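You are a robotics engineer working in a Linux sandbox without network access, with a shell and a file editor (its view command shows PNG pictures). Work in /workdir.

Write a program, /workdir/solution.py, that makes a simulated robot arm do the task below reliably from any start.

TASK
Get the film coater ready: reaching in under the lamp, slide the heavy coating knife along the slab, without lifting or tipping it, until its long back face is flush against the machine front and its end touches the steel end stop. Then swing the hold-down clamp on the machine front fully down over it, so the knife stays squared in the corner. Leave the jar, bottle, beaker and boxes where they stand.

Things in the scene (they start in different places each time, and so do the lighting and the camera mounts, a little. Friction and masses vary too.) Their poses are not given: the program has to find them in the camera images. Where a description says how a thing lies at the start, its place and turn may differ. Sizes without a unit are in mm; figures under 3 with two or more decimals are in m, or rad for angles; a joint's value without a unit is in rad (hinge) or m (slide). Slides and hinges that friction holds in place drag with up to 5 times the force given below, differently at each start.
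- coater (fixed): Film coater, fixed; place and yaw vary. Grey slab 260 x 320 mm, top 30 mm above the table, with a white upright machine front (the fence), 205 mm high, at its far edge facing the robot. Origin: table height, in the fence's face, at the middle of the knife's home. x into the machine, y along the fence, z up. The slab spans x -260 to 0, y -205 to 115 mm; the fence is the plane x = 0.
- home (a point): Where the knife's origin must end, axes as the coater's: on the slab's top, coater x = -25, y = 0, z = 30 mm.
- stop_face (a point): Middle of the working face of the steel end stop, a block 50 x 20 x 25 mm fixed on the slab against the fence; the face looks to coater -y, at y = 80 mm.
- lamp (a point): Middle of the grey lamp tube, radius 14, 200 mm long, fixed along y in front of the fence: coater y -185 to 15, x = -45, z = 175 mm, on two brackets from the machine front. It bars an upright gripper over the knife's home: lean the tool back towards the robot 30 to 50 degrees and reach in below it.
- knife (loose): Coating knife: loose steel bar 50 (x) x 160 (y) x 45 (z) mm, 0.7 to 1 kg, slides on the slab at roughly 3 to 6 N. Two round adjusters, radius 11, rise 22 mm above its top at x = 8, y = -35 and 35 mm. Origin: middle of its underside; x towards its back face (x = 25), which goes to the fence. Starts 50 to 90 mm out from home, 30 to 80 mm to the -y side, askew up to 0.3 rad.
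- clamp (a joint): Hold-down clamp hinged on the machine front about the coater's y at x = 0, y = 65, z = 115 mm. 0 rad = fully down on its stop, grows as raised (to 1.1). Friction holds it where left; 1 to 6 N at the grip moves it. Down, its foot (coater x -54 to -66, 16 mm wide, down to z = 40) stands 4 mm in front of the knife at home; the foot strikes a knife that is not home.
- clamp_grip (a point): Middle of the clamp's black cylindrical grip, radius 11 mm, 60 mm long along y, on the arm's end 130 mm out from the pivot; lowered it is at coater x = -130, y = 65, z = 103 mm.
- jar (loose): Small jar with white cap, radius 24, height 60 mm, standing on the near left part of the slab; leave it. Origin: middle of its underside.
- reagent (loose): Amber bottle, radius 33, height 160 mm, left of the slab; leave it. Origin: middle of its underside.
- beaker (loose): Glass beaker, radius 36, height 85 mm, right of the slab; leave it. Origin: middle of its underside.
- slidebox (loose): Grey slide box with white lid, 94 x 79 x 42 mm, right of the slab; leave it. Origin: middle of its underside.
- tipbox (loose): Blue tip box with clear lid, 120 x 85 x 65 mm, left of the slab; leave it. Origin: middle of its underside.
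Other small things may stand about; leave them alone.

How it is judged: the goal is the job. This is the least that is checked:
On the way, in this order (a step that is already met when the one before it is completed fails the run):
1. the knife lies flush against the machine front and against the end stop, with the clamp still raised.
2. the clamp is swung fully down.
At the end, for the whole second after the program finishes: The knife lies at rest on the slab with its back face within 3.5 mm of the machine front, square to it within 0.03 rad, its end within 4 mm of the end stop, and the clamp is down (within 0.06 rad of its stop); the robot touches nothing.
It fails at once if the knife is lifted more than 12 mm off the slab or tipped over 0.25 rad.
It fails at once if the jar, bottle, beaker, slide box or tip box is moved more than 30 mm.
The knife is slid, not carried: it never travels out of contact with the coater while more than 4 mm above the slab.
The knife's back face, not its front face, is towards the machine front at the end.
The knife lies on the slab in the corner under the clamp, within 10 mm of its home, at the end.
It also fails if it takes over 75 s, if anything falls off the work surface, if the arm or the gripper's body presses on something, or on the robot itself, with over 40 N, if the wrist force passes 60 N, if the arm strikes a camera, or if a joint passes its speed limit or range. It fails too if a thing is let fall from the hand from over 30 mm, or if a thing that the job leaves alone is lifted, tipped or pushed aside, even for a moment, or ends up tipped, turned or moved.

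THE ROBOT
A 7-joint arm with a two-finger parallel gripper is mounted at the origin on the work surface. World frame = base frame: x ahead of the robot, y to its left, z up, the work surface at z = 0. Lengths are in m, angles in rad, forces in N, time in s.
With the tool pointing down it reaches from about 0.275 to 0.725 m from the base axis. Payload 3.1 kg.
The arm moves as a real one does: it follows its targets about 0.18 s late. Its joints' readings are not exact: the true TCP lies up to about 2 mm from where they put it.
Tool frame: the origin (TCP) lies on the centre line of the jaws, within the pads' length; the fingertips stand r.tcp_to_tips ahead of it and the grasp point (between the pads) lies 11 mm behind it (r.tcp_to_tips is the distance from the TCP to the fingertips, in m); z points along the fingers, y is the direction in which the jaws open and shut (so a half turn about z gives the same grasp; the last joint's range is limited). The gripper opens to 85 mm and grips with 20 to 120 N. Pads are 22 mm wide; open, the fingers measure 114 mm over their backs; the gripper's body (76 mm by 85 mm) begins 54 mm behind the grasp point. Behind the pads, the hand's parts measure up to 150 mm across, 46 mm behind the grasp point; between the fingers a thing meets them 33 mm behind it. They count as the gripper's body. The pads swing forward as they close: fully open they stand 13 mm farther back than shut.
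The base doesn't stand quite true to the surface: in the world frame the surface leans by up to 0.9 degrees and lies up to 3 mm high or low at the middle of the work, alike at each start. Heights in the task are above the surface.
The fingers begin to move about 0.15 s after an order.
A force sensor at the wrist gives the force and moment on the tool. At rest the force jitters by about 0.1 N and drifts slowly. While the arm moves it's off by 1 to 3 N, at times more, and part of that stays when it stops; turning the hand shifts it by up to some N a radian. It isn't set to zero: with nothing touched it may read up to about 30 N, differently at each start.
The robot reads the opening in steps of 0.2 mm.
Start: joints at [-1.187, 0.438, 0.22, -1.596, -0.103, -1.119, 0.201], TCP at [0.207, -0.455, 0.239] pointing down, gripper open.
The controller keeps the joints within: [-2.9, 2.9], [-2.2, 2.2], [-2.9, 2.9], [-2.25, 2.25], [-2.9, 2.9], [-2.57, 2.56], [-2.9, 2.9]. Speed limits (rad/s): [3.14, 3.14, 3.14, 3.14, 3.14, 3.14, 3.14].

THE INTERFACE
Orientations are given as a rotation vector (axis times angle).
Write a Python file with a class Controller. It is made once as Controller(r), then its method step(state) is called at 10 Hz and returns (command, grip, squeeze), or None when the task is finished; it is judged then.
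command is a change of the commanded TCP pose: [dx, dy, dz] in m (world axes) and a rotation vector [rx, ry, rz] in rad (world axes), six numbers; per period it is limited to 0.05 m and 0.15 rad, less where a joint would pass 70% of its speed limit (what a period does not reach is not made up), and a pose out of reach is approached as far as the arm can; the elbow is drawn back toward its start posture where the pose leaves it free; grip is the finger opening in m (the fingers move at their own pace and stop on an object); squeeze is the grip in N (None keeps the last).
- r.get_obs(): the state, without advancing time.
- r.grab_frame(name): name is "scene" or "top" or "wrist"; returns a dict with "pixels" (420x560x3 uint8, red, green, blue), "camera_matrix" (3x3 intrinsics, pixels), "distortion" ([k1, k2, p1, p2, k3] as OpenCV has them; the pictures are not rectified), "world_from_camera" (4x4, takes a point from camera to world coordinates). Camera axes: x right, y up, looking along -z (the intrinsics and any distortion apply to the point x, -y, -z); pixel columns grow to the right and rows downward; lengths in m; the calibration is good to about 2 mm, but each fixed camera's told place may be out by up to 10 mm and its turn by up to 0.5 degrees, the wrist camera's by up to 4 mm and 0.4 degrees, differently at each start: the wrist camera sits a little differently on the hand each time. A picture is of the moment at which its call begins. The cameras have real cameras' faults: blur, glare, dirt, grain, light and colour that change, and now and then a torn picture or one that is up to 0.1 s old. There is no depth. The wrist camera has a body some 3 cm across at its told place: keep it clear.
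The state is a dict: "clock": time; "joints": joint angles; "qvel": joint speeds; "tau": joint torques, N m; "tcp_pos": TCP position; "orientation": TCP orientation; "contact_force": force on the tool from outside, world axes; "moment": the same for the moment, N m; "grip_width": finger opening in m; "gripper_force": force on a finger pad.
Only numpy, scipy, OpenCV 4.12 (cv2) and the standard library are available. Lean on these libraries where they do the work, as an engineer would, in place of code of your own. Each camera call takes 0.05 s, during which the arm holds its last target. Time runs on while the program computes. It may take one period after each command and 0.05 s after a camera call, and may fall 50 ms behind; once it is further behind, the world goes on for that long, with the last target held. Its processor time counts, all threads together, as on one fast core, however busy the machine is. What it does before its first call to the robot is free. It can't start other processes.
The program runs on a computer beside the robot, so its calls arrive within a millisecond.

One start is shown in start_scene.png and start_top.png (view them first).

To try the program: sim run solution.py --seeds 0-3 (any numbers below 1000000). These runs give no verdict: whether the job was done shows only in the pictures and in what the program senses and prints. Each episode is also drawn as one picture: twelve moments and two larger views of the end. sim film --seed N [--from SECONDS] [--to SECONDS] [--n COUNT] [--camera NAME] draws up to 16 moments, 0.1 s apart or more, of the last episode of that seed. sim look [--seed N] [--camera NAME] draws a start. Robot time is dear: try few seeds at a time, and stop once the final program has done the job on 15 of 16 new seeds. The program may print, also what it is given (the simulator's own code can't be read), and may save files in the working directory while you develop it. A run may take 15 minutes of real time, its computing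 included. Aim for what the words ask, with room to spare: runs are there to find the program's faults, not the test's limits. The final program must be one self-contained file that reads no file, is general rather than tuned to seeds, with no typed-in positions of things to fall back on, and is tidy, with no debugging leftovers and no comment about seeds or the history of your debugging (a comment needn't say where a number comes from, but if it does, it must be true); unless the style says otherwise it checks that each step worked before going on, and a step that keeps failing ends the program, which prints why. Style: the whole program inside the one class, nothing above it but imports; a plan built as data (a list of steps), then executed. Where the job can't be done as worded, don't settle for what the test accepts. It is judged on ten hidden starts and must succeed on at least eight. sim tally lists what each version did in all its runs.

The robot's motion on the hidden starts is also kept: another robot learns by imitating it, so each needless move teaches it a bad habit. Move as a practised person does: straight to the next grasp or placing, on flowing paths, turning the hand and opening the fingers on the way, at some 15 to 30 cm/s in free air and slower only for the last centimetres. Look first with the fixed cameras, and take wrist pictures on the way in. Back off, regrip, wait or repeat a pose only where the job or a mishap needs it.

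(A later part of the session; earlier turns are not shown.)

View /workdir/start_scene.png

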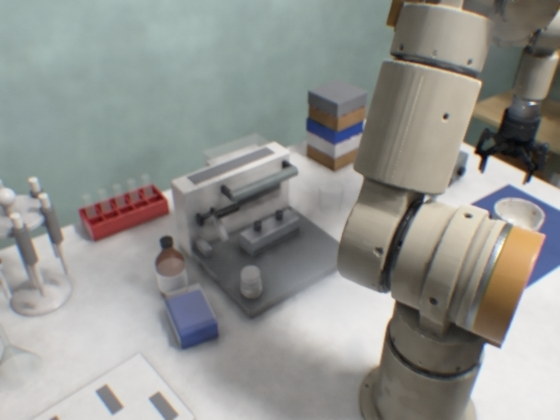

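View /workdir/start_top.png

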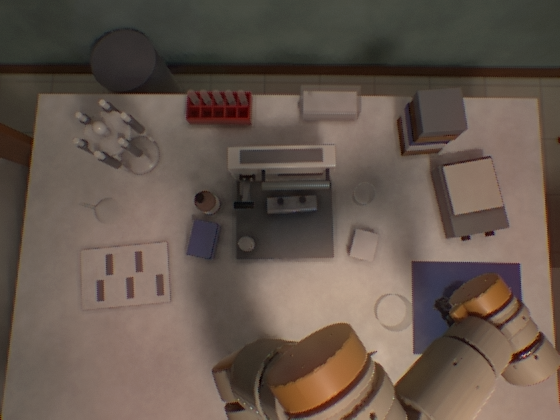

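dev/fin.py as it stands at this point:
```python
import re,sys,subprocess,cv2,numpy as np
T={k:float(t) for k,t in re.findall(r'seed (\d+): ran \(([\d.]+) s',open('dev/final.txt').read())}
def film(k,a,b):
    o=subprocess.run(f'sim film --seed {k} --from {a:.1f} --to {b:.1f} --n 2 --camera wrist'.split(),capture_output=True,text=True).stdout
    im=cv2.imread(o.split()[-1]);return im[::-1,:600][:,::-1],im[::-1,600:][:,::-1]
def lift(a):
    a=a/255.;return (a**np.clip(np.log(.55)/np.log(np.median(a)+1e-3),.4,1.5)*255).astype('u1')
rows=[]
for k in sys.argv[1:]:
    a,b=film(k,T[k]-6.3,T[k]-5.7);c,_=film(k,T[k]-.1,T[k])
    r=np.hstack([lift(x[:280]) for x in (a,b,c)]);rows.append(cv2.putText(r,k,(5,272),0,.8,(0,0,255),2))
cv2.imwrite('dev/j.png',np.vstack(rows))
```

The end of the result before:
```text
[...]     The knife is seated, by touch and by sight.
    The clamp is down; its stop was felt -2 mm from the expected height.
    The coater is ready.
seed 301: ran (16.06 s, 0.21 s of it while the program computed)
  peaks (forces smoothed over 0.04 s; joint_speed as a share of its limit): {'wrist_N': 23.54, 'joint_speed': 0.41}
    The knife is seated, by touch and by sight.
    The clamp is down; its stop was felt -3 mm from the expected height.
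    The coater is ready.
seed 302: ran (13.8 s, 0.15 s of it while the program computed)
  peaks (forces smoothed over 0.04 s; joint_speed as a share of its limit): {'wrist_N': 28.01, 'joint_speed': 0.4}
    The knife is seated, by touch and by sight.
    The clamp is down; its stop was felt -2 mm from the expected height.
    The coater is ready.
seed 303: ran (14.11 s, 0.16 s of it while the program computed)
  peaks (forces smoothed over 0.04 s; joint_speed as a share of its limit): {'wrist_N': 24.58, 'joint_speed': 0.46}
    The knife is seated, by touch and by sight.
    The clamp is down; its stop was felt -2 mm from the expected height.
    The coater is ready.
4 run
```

```bash
cd /workdir; md5sum solution.py; sim run solution.py --seeds 304-307 | tee -a dev/final.txt | grep -v -E 'drawn|printed'; python dev/fin.py 300 301 302 303; cp dev/j.png dev/j1.png; python dev/fin.py 304 305 306 307
```

View /workdir/dev/j1.png

View /workdir/dev/j.png

```text
329ed86e10238d31230ac9c8c5bb743a  solution.py
seed 304: ran (14.69 s, 0.14 s of it while the program computed)
  peaks (forces smoothed over 0.04 s; joint_speed as a share of its limit): {'wrist_N': 27.05, 'joint_speed': 0.47}
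    The knife is seated, by touch and by sight.
    The clamp is down; its stop was felt -2 mm from the expected height.
    The coater is ready.
seed 305: ran (15.62 s, 0.27 s of it while the program computed)
  peaks (forces smoothed over 0.04 s; joint_speed as a share of its limit): {'wrist_N': 31.53, 'joint_speed': 0.56}
    The knife is seated, by touch and by sight.
    The clamp is down; its stop was felt -3 mm from the expected height.
    The coater is ready.
seed 306: ran (14.5 s, 0.15 s of it while the program computed)
  peaks (forces smoothed over 0.04 s; joint_speed as a share of its limit): {'wrist_N': 17.81, 'joint_speed': 0.42}
    The knife is seated, by touch and by sight.
    The clamp is down; its stop was felt -1 mm from the expected height.
    The coater is ready.
seed 307: ran (14.6 s, 0.15 s of it while the program computed)
  peaks (forces smoothed over 0.04 s; joint_speed as a share of its limit): {'wrist_N': 23.92, 'joint_speed': 0.38}
    The knife is seated, by touch and by sight.
    The clamp is down; its stop was felt -2 mm from the expected height.
    The coater is ready.
4 run
```

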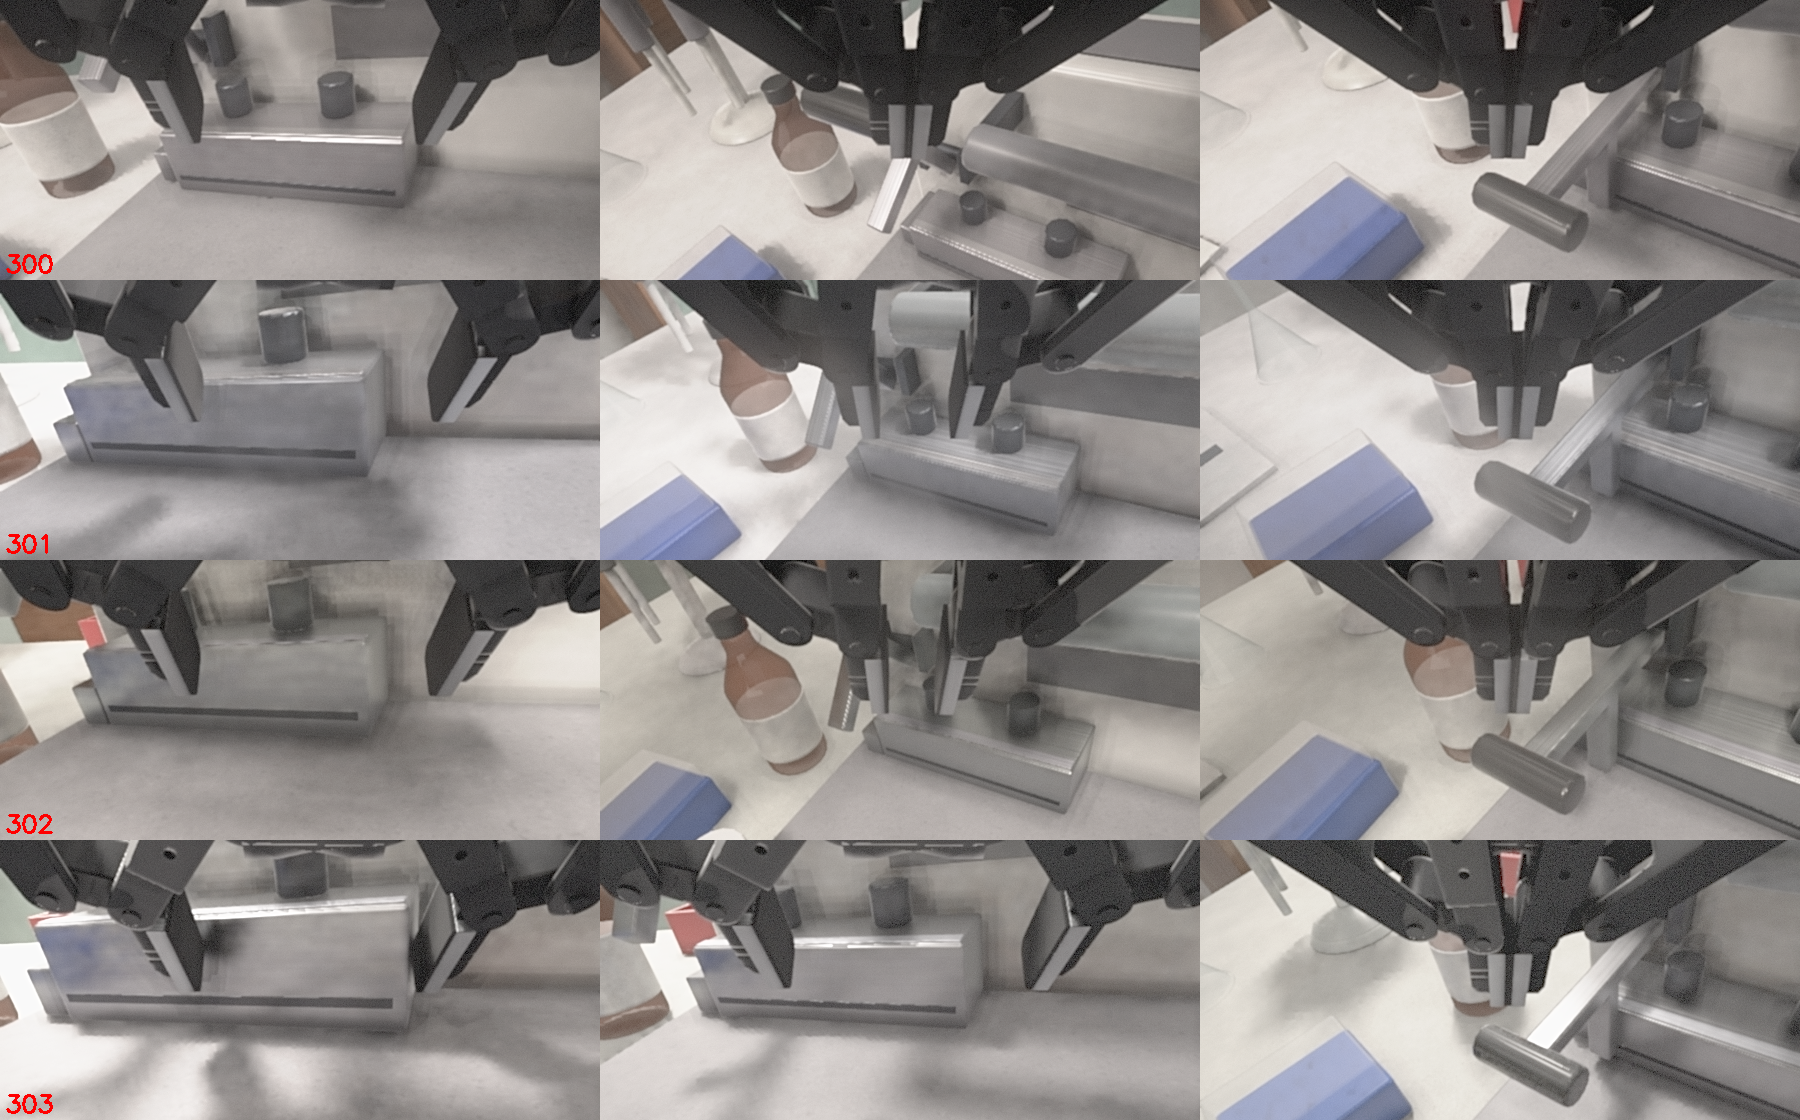

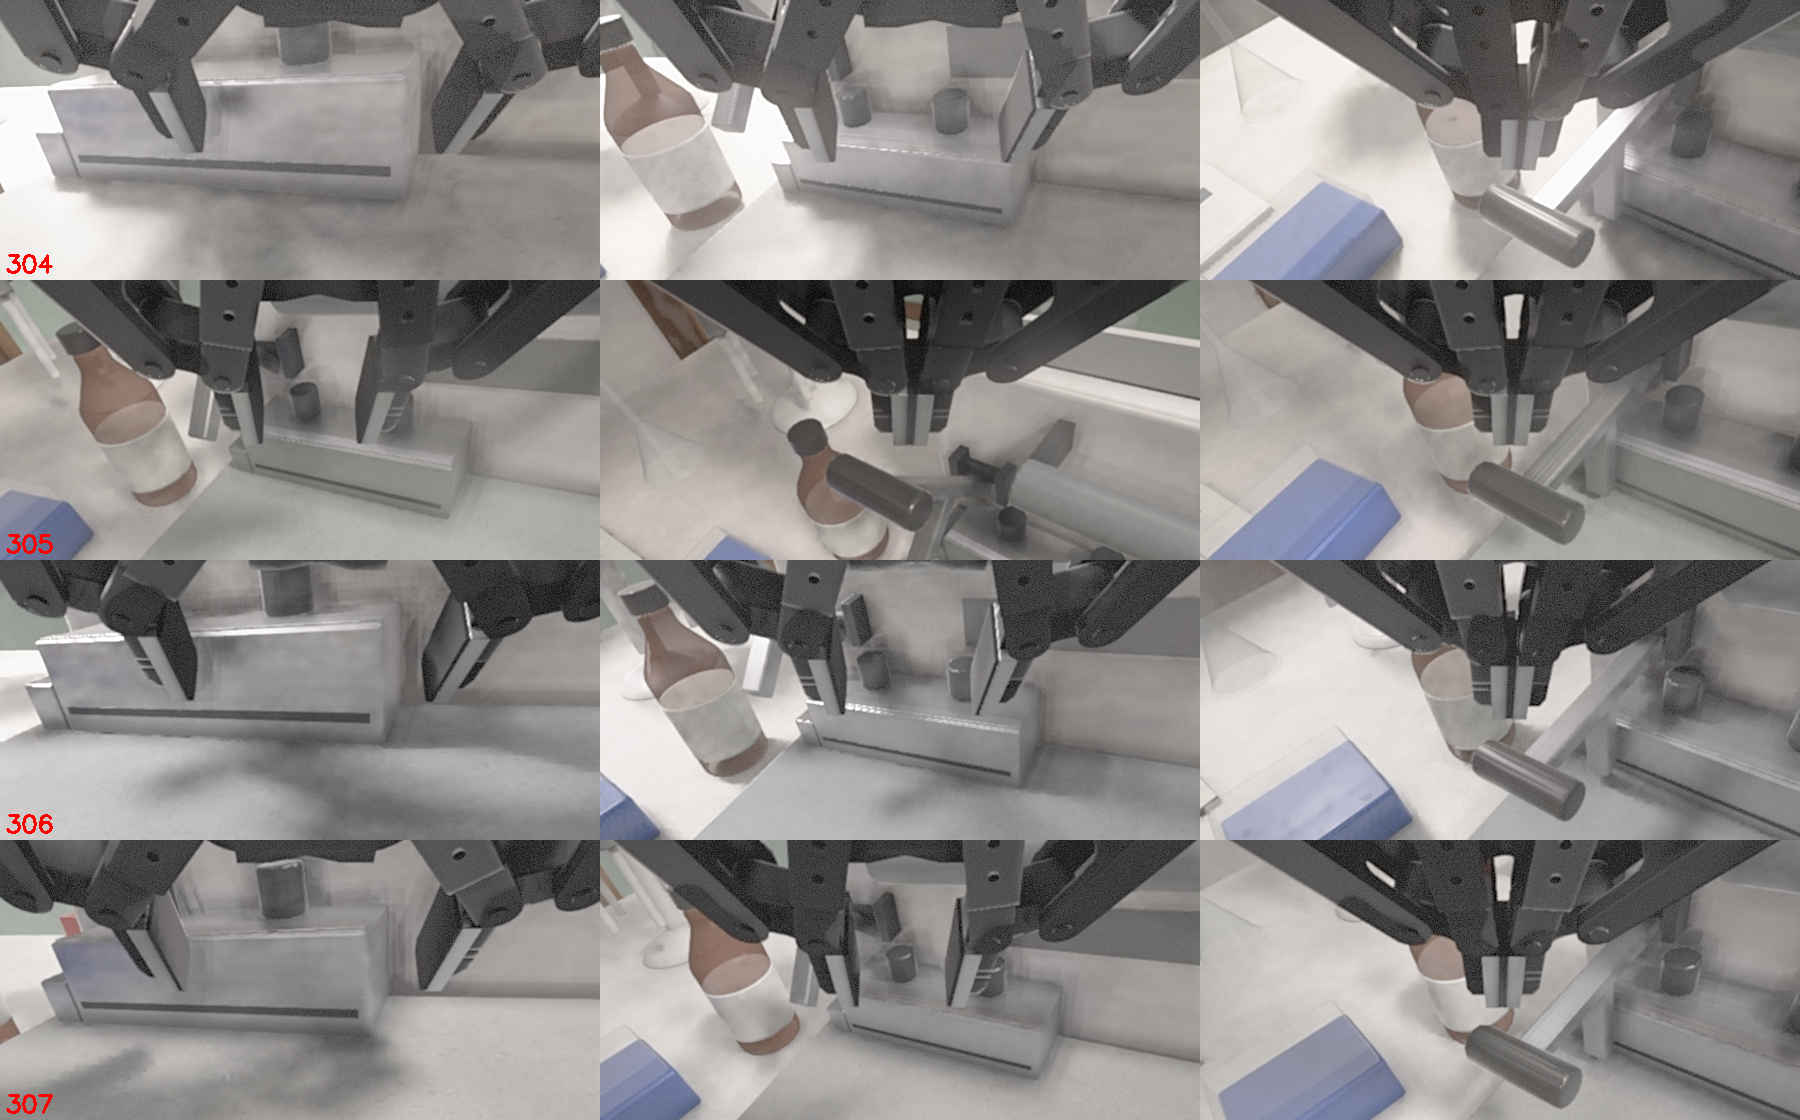

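```bash
cd /workdir; for r in 308-311 312-315; do sim run solution.py --seeds $r | tee -a dev/final.txt | grep -v -E 'drawn|printed'; done; python dev/fin.py 308 309 310 311; cp dev/j.png dev/j1.png; python dev/fin.py 312 313 314 315; md5sum solution.py; sim tally
```

View /workdir/dev/j1.png

View /workdir/dev/j.png

```text
seed 308: ran (14.37 s, 0.22 s of it while the program computed)
  peaks (forces smoothed over 0.04 s; joint_speed as a share of its limit): {'wrist_N': 24.56, 'joint_speed': 0.43}
    The knife is seated, by touch and by sight.
    The clamp is down; its stop was felt -2 mm from the expected height.
    The coater is ready.
seed 309: ran (14.39 s, 0.24 s of it while the program computed)
  peaks (forces smoothed over 0.04 s; joint_speed as a share of its limit): {'wrist_N': 25.0, 'joint_speed': 0.42}
    The knife is seated, by touch and by sight.
    The clamp is down; its stop was felt -2 mm from the expected height.
    The coater is ready.
seed 310: ran (15.14 s, 0.19 s of it while the program computed)
  peaks (forces smoothed over 0.04 s; joint_speed as a share of its limit): {'wrist_N': 31.27, 'joint_speed': 0.56}
    The knife is seated, by touch and by sight.
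    The clamp is down; its stop was felt -3 mm from the expected height.
    The coater is ready.
seed 311: ran (15.12 s, 0.17 s of it while the program computed)
  peaks (forces smoothed over 0.04 s; joint_speed as a share of its limit): {'wrist_N': 25.13, 'joint_speed': 0.41}
    The knife is seated, by touch and by sight.
    The clamp is down; its stop was felt -2 mm from the expected height.
    The coater is ready.
4 run
seed 312: ran (15.72 s, 0.17 s of it while the program computed)
  peaks (forces smoothed over 0.04 s; joint_speed as a share of its limit): {'wrist_N': 29.3, 'joint_speed': 0.6}
    The knife is seated, by touch and by sight.
    The clamp is down; its stop was felt -2 mm from the expected height.
    The coater is ready.
seed 313: ran (14.57 s, 0.12 s of it while the program computed)
  peaks (forces smoothed over 0.04 s; joint_speed as a share of its limit): {'wrist_N': 22.22, 'joint_speed': 0.45}
    The knife is seated, by touch and by sight.
    The clamp is down; its stop was felt -2 mm from the expected height.
    The coater is ready.
seed 314: ran (15.53 s, 0.18 s of it while the program computed)
  peaks (forces smoothed over 0.04 s; joint_speed as a share of its limit): {'wrist_N': 29.9, 'joint_speed': 0.52}
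    The knife is seated, by touch and by sight.
    The clamp is down; its stop was felt -3 mm from the expected height.
    The coater is ready.
seed 315: ran (13.77 s, 0.12 s of it while the program computed)
  peaks (forces smoothed over 0.04 s; joint_speed as a share of its limit): {'wrist_N': 22.2, 'joint_speed': 0.43}
    The knife is seated, by touch and by sight.
    The clamp is down; its stop was felt -2 mm from the expected height.
    The coater is ready.
4 run
329ed86e10238d31230ac9c8c5bb743a  solution.py
versions 1-8: 29 runs
version 9, dev/trial.py: 4 runs, on seeds 11-14; peak wrist force 44 N, highest fall 0 mm, largest shift of a thing to be left alone 0 mm
version 10, dev/trial.py: 4 runs, on seeds 11-14; peak wrist force 52 N, highest fall 0 mm, largest shift of a thing to be left alone 0 mm
version 11, dev/trial.py: 4 runs, on seeds 11-14; peak wrist force 29 N, highest fall 0 mm, largest shift of a thing to be left alone 0 mm
version 12, dev/trial.py: 4 runs, on seeds 11-14; peak wrist force 48 N, highest fall 0 mm, largest shift of a thing to be left alone 0 mm
version 13, dev/trial.py: 2 runs, on seeds 14-15; peak wrist force 35 N, highest fall 0 mm, largest shift of a thing to be left alone 0 mm
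version 14, dev/trial.py: 4 runs, on seeds 16-19; peak wrist force 59 N, highest fall 0 mm, largest shift of a thing to be left alone 0 mm
version 15, dev/trial.py: 4 runs, on seeds 14-17; peak wrist force 53 N, highest fall 0 mm, largest shift of a thing to be left alone 0 mm
version 16, dev/trial.py: 4 runs, on seeds 14-17; peak wrist force 30 N, highest fall 0 mm, largest shift of a thing to be left alone 0 mm
version 17, solution.py: 8 runs, on seeds 100-107; peak wrist force 30 N, highest fall 0 mm, largest shift of a thing to be left alone 0 mm
version 18, solution.py: 8 runs, on seeds 200-207; peak wrist force 34 N, highest fall 0 mm, largest shift of a thing to be left alone 0 mm
version 19, dev/trial.py: 8 runs, on seeds 103-106,200-203; peak wrist force 30 N, highest fall 0 mm, largest shift of a thing to be left alone 0 mm
version 20, solution.py as it stands: 16 runs, on seeds 300-315; peak wrist force 32 N, highest fall 0 mm, largest shift of a thing to be left alone 0 mm
```

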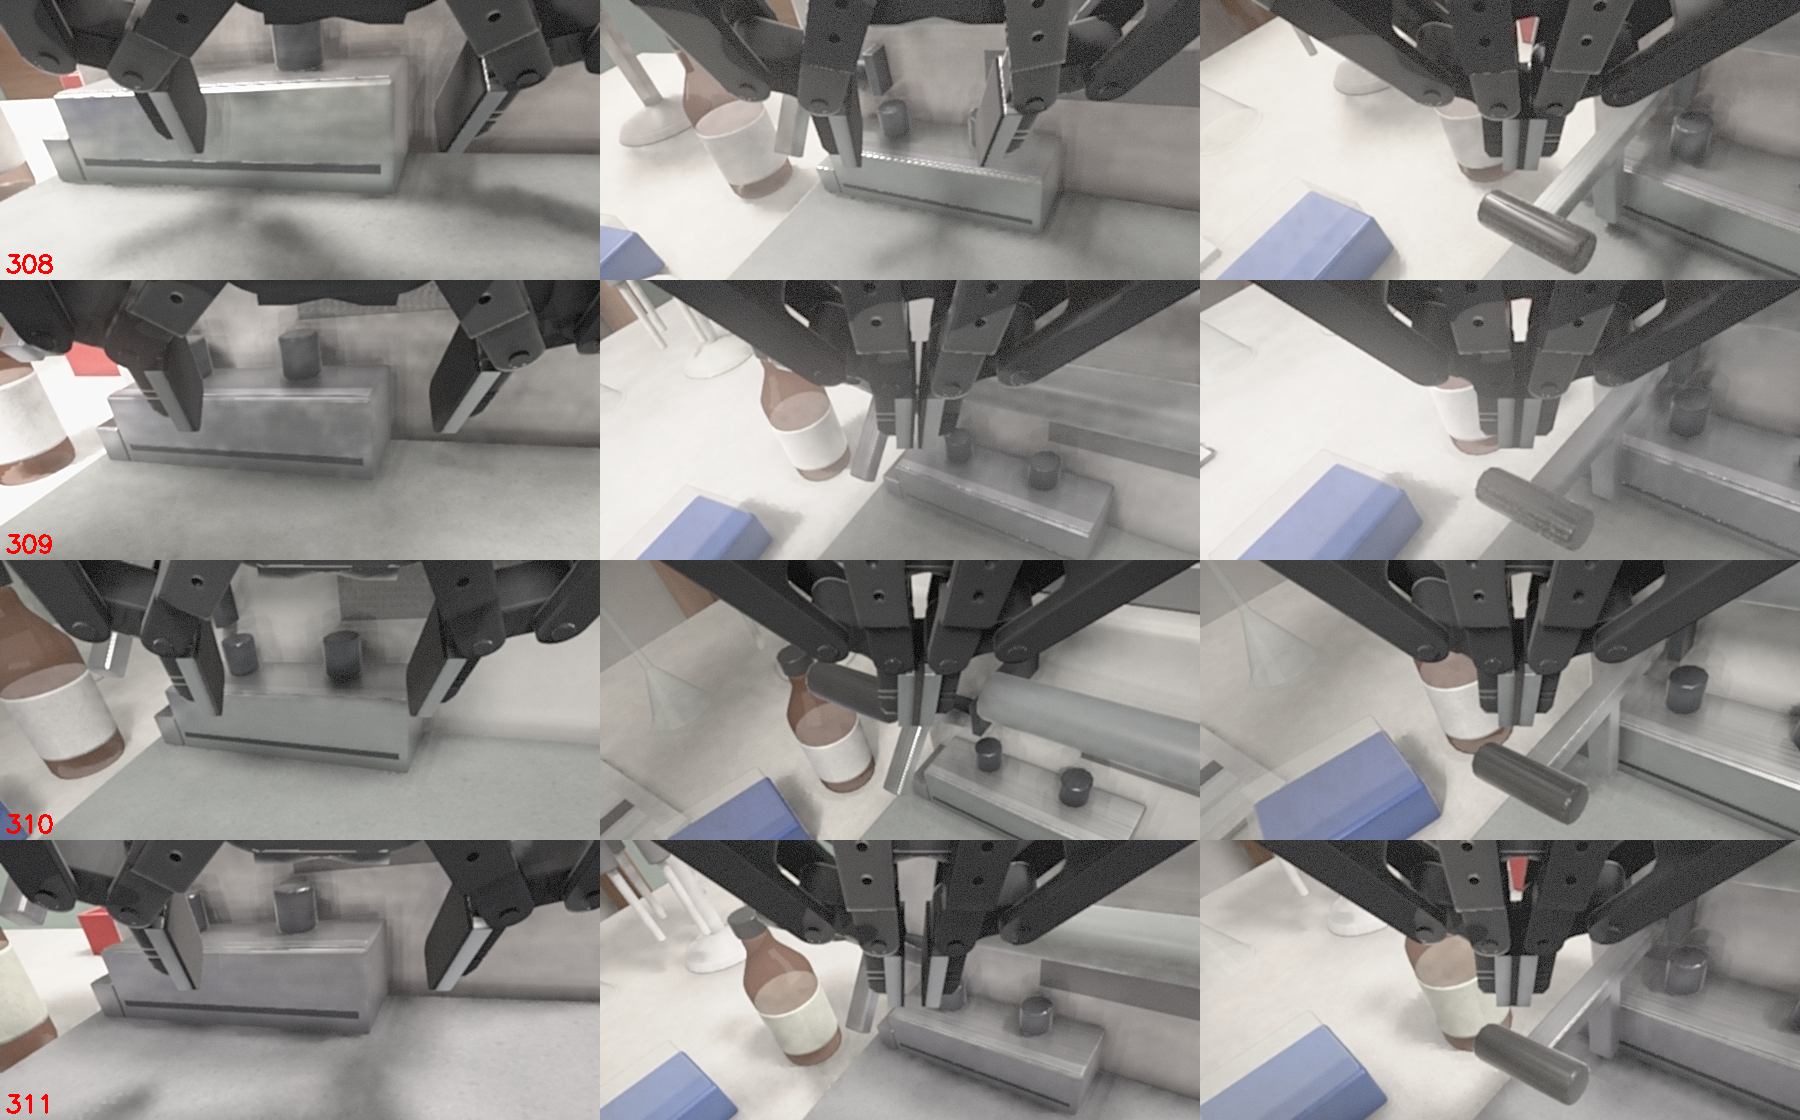

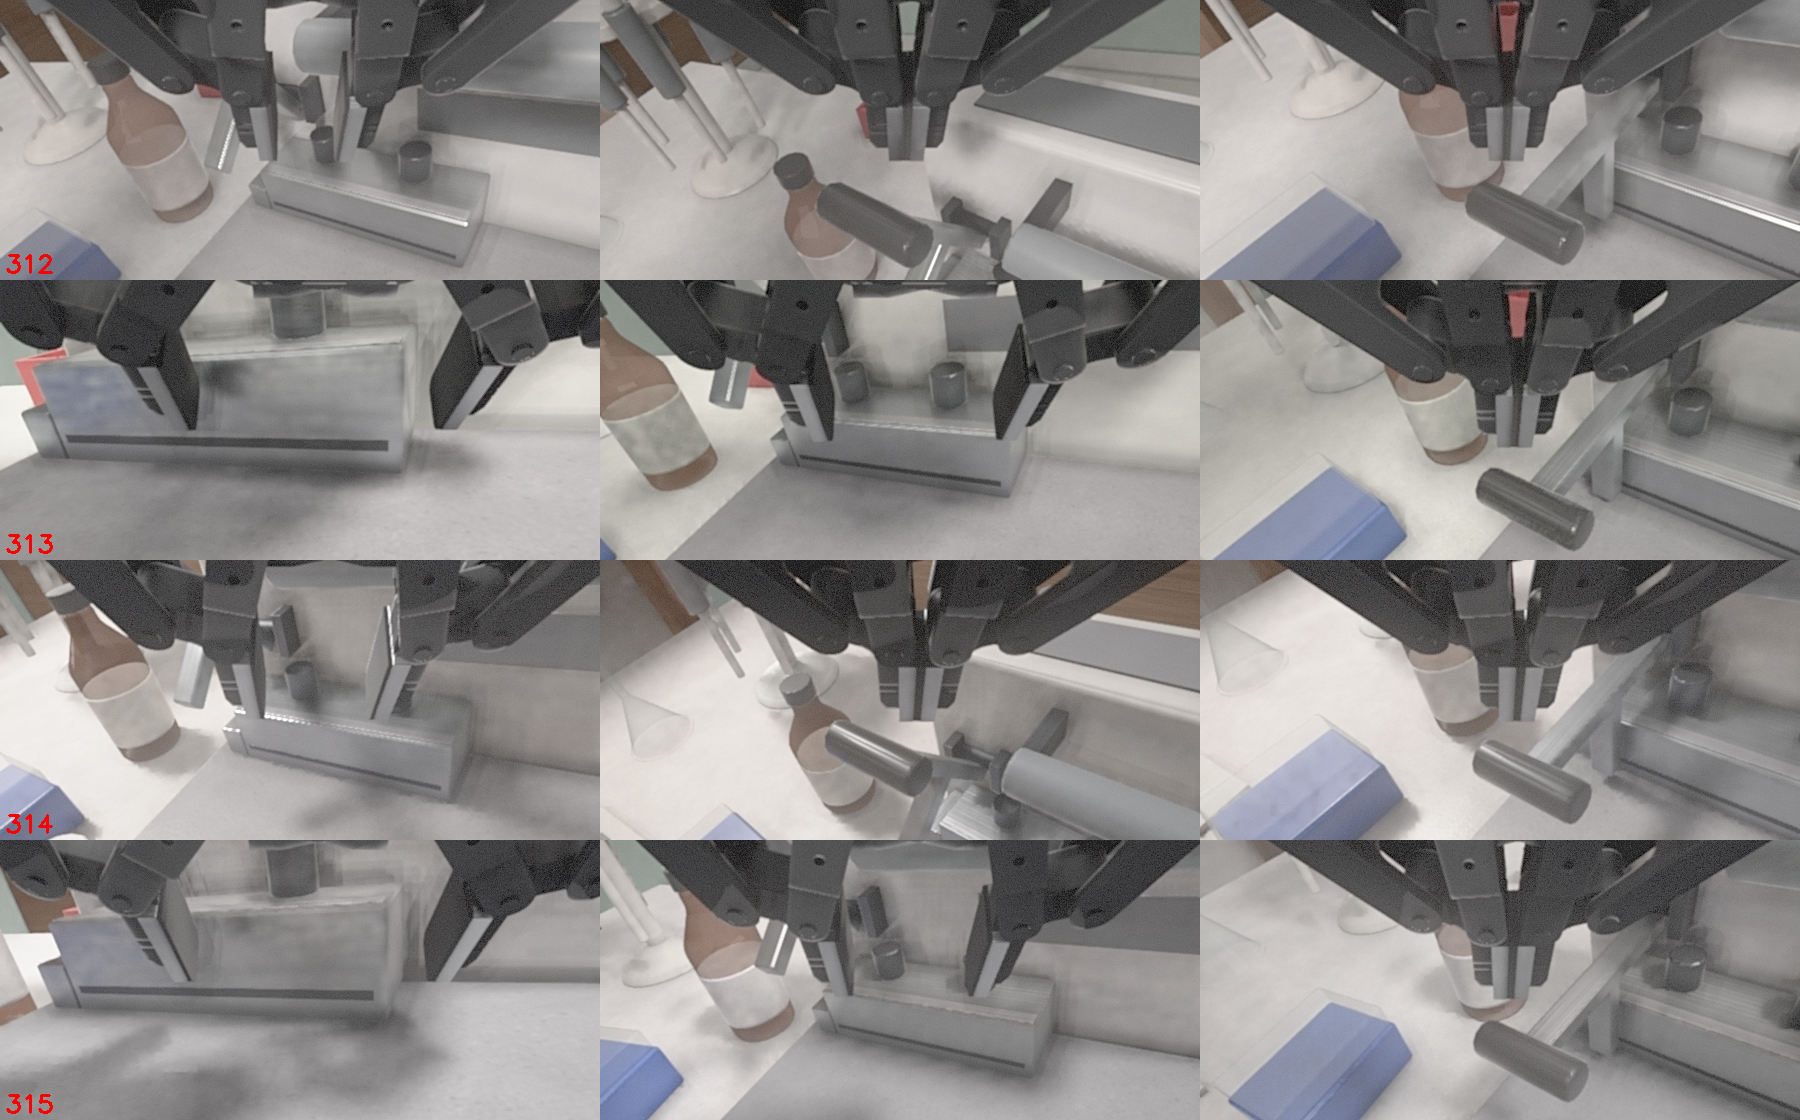

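```bash
cd /workdir; md5sum solution.py; grep -n -i -E 'dbg|seed|debug|pickle|open\(' solution.py; python - <<'E'
import ast,re
s=open('solution.py').read();t=ast.parse(s);print([type(n).__name__ for n in t.body],len(s.splitlines()),max(map(len,s.splitlines())))
names=[n.name if hasattr(n,'name') else n.targets[0].id for n in t.body[-1].body if not isinstance(n,ast.Expr)]
print('unused',[n for n in names if len(re.findall(r'\b'+n+r'\b',s))<2])
E
```

```text
329ed86e10238d31230ac9c8c5bb743a  solution.py
['Import', 'Import', 'ImportFrom', 'ImportFrom', 'ImportFrom', 'ClassDef'] 615 118
unused ['__init__']
```

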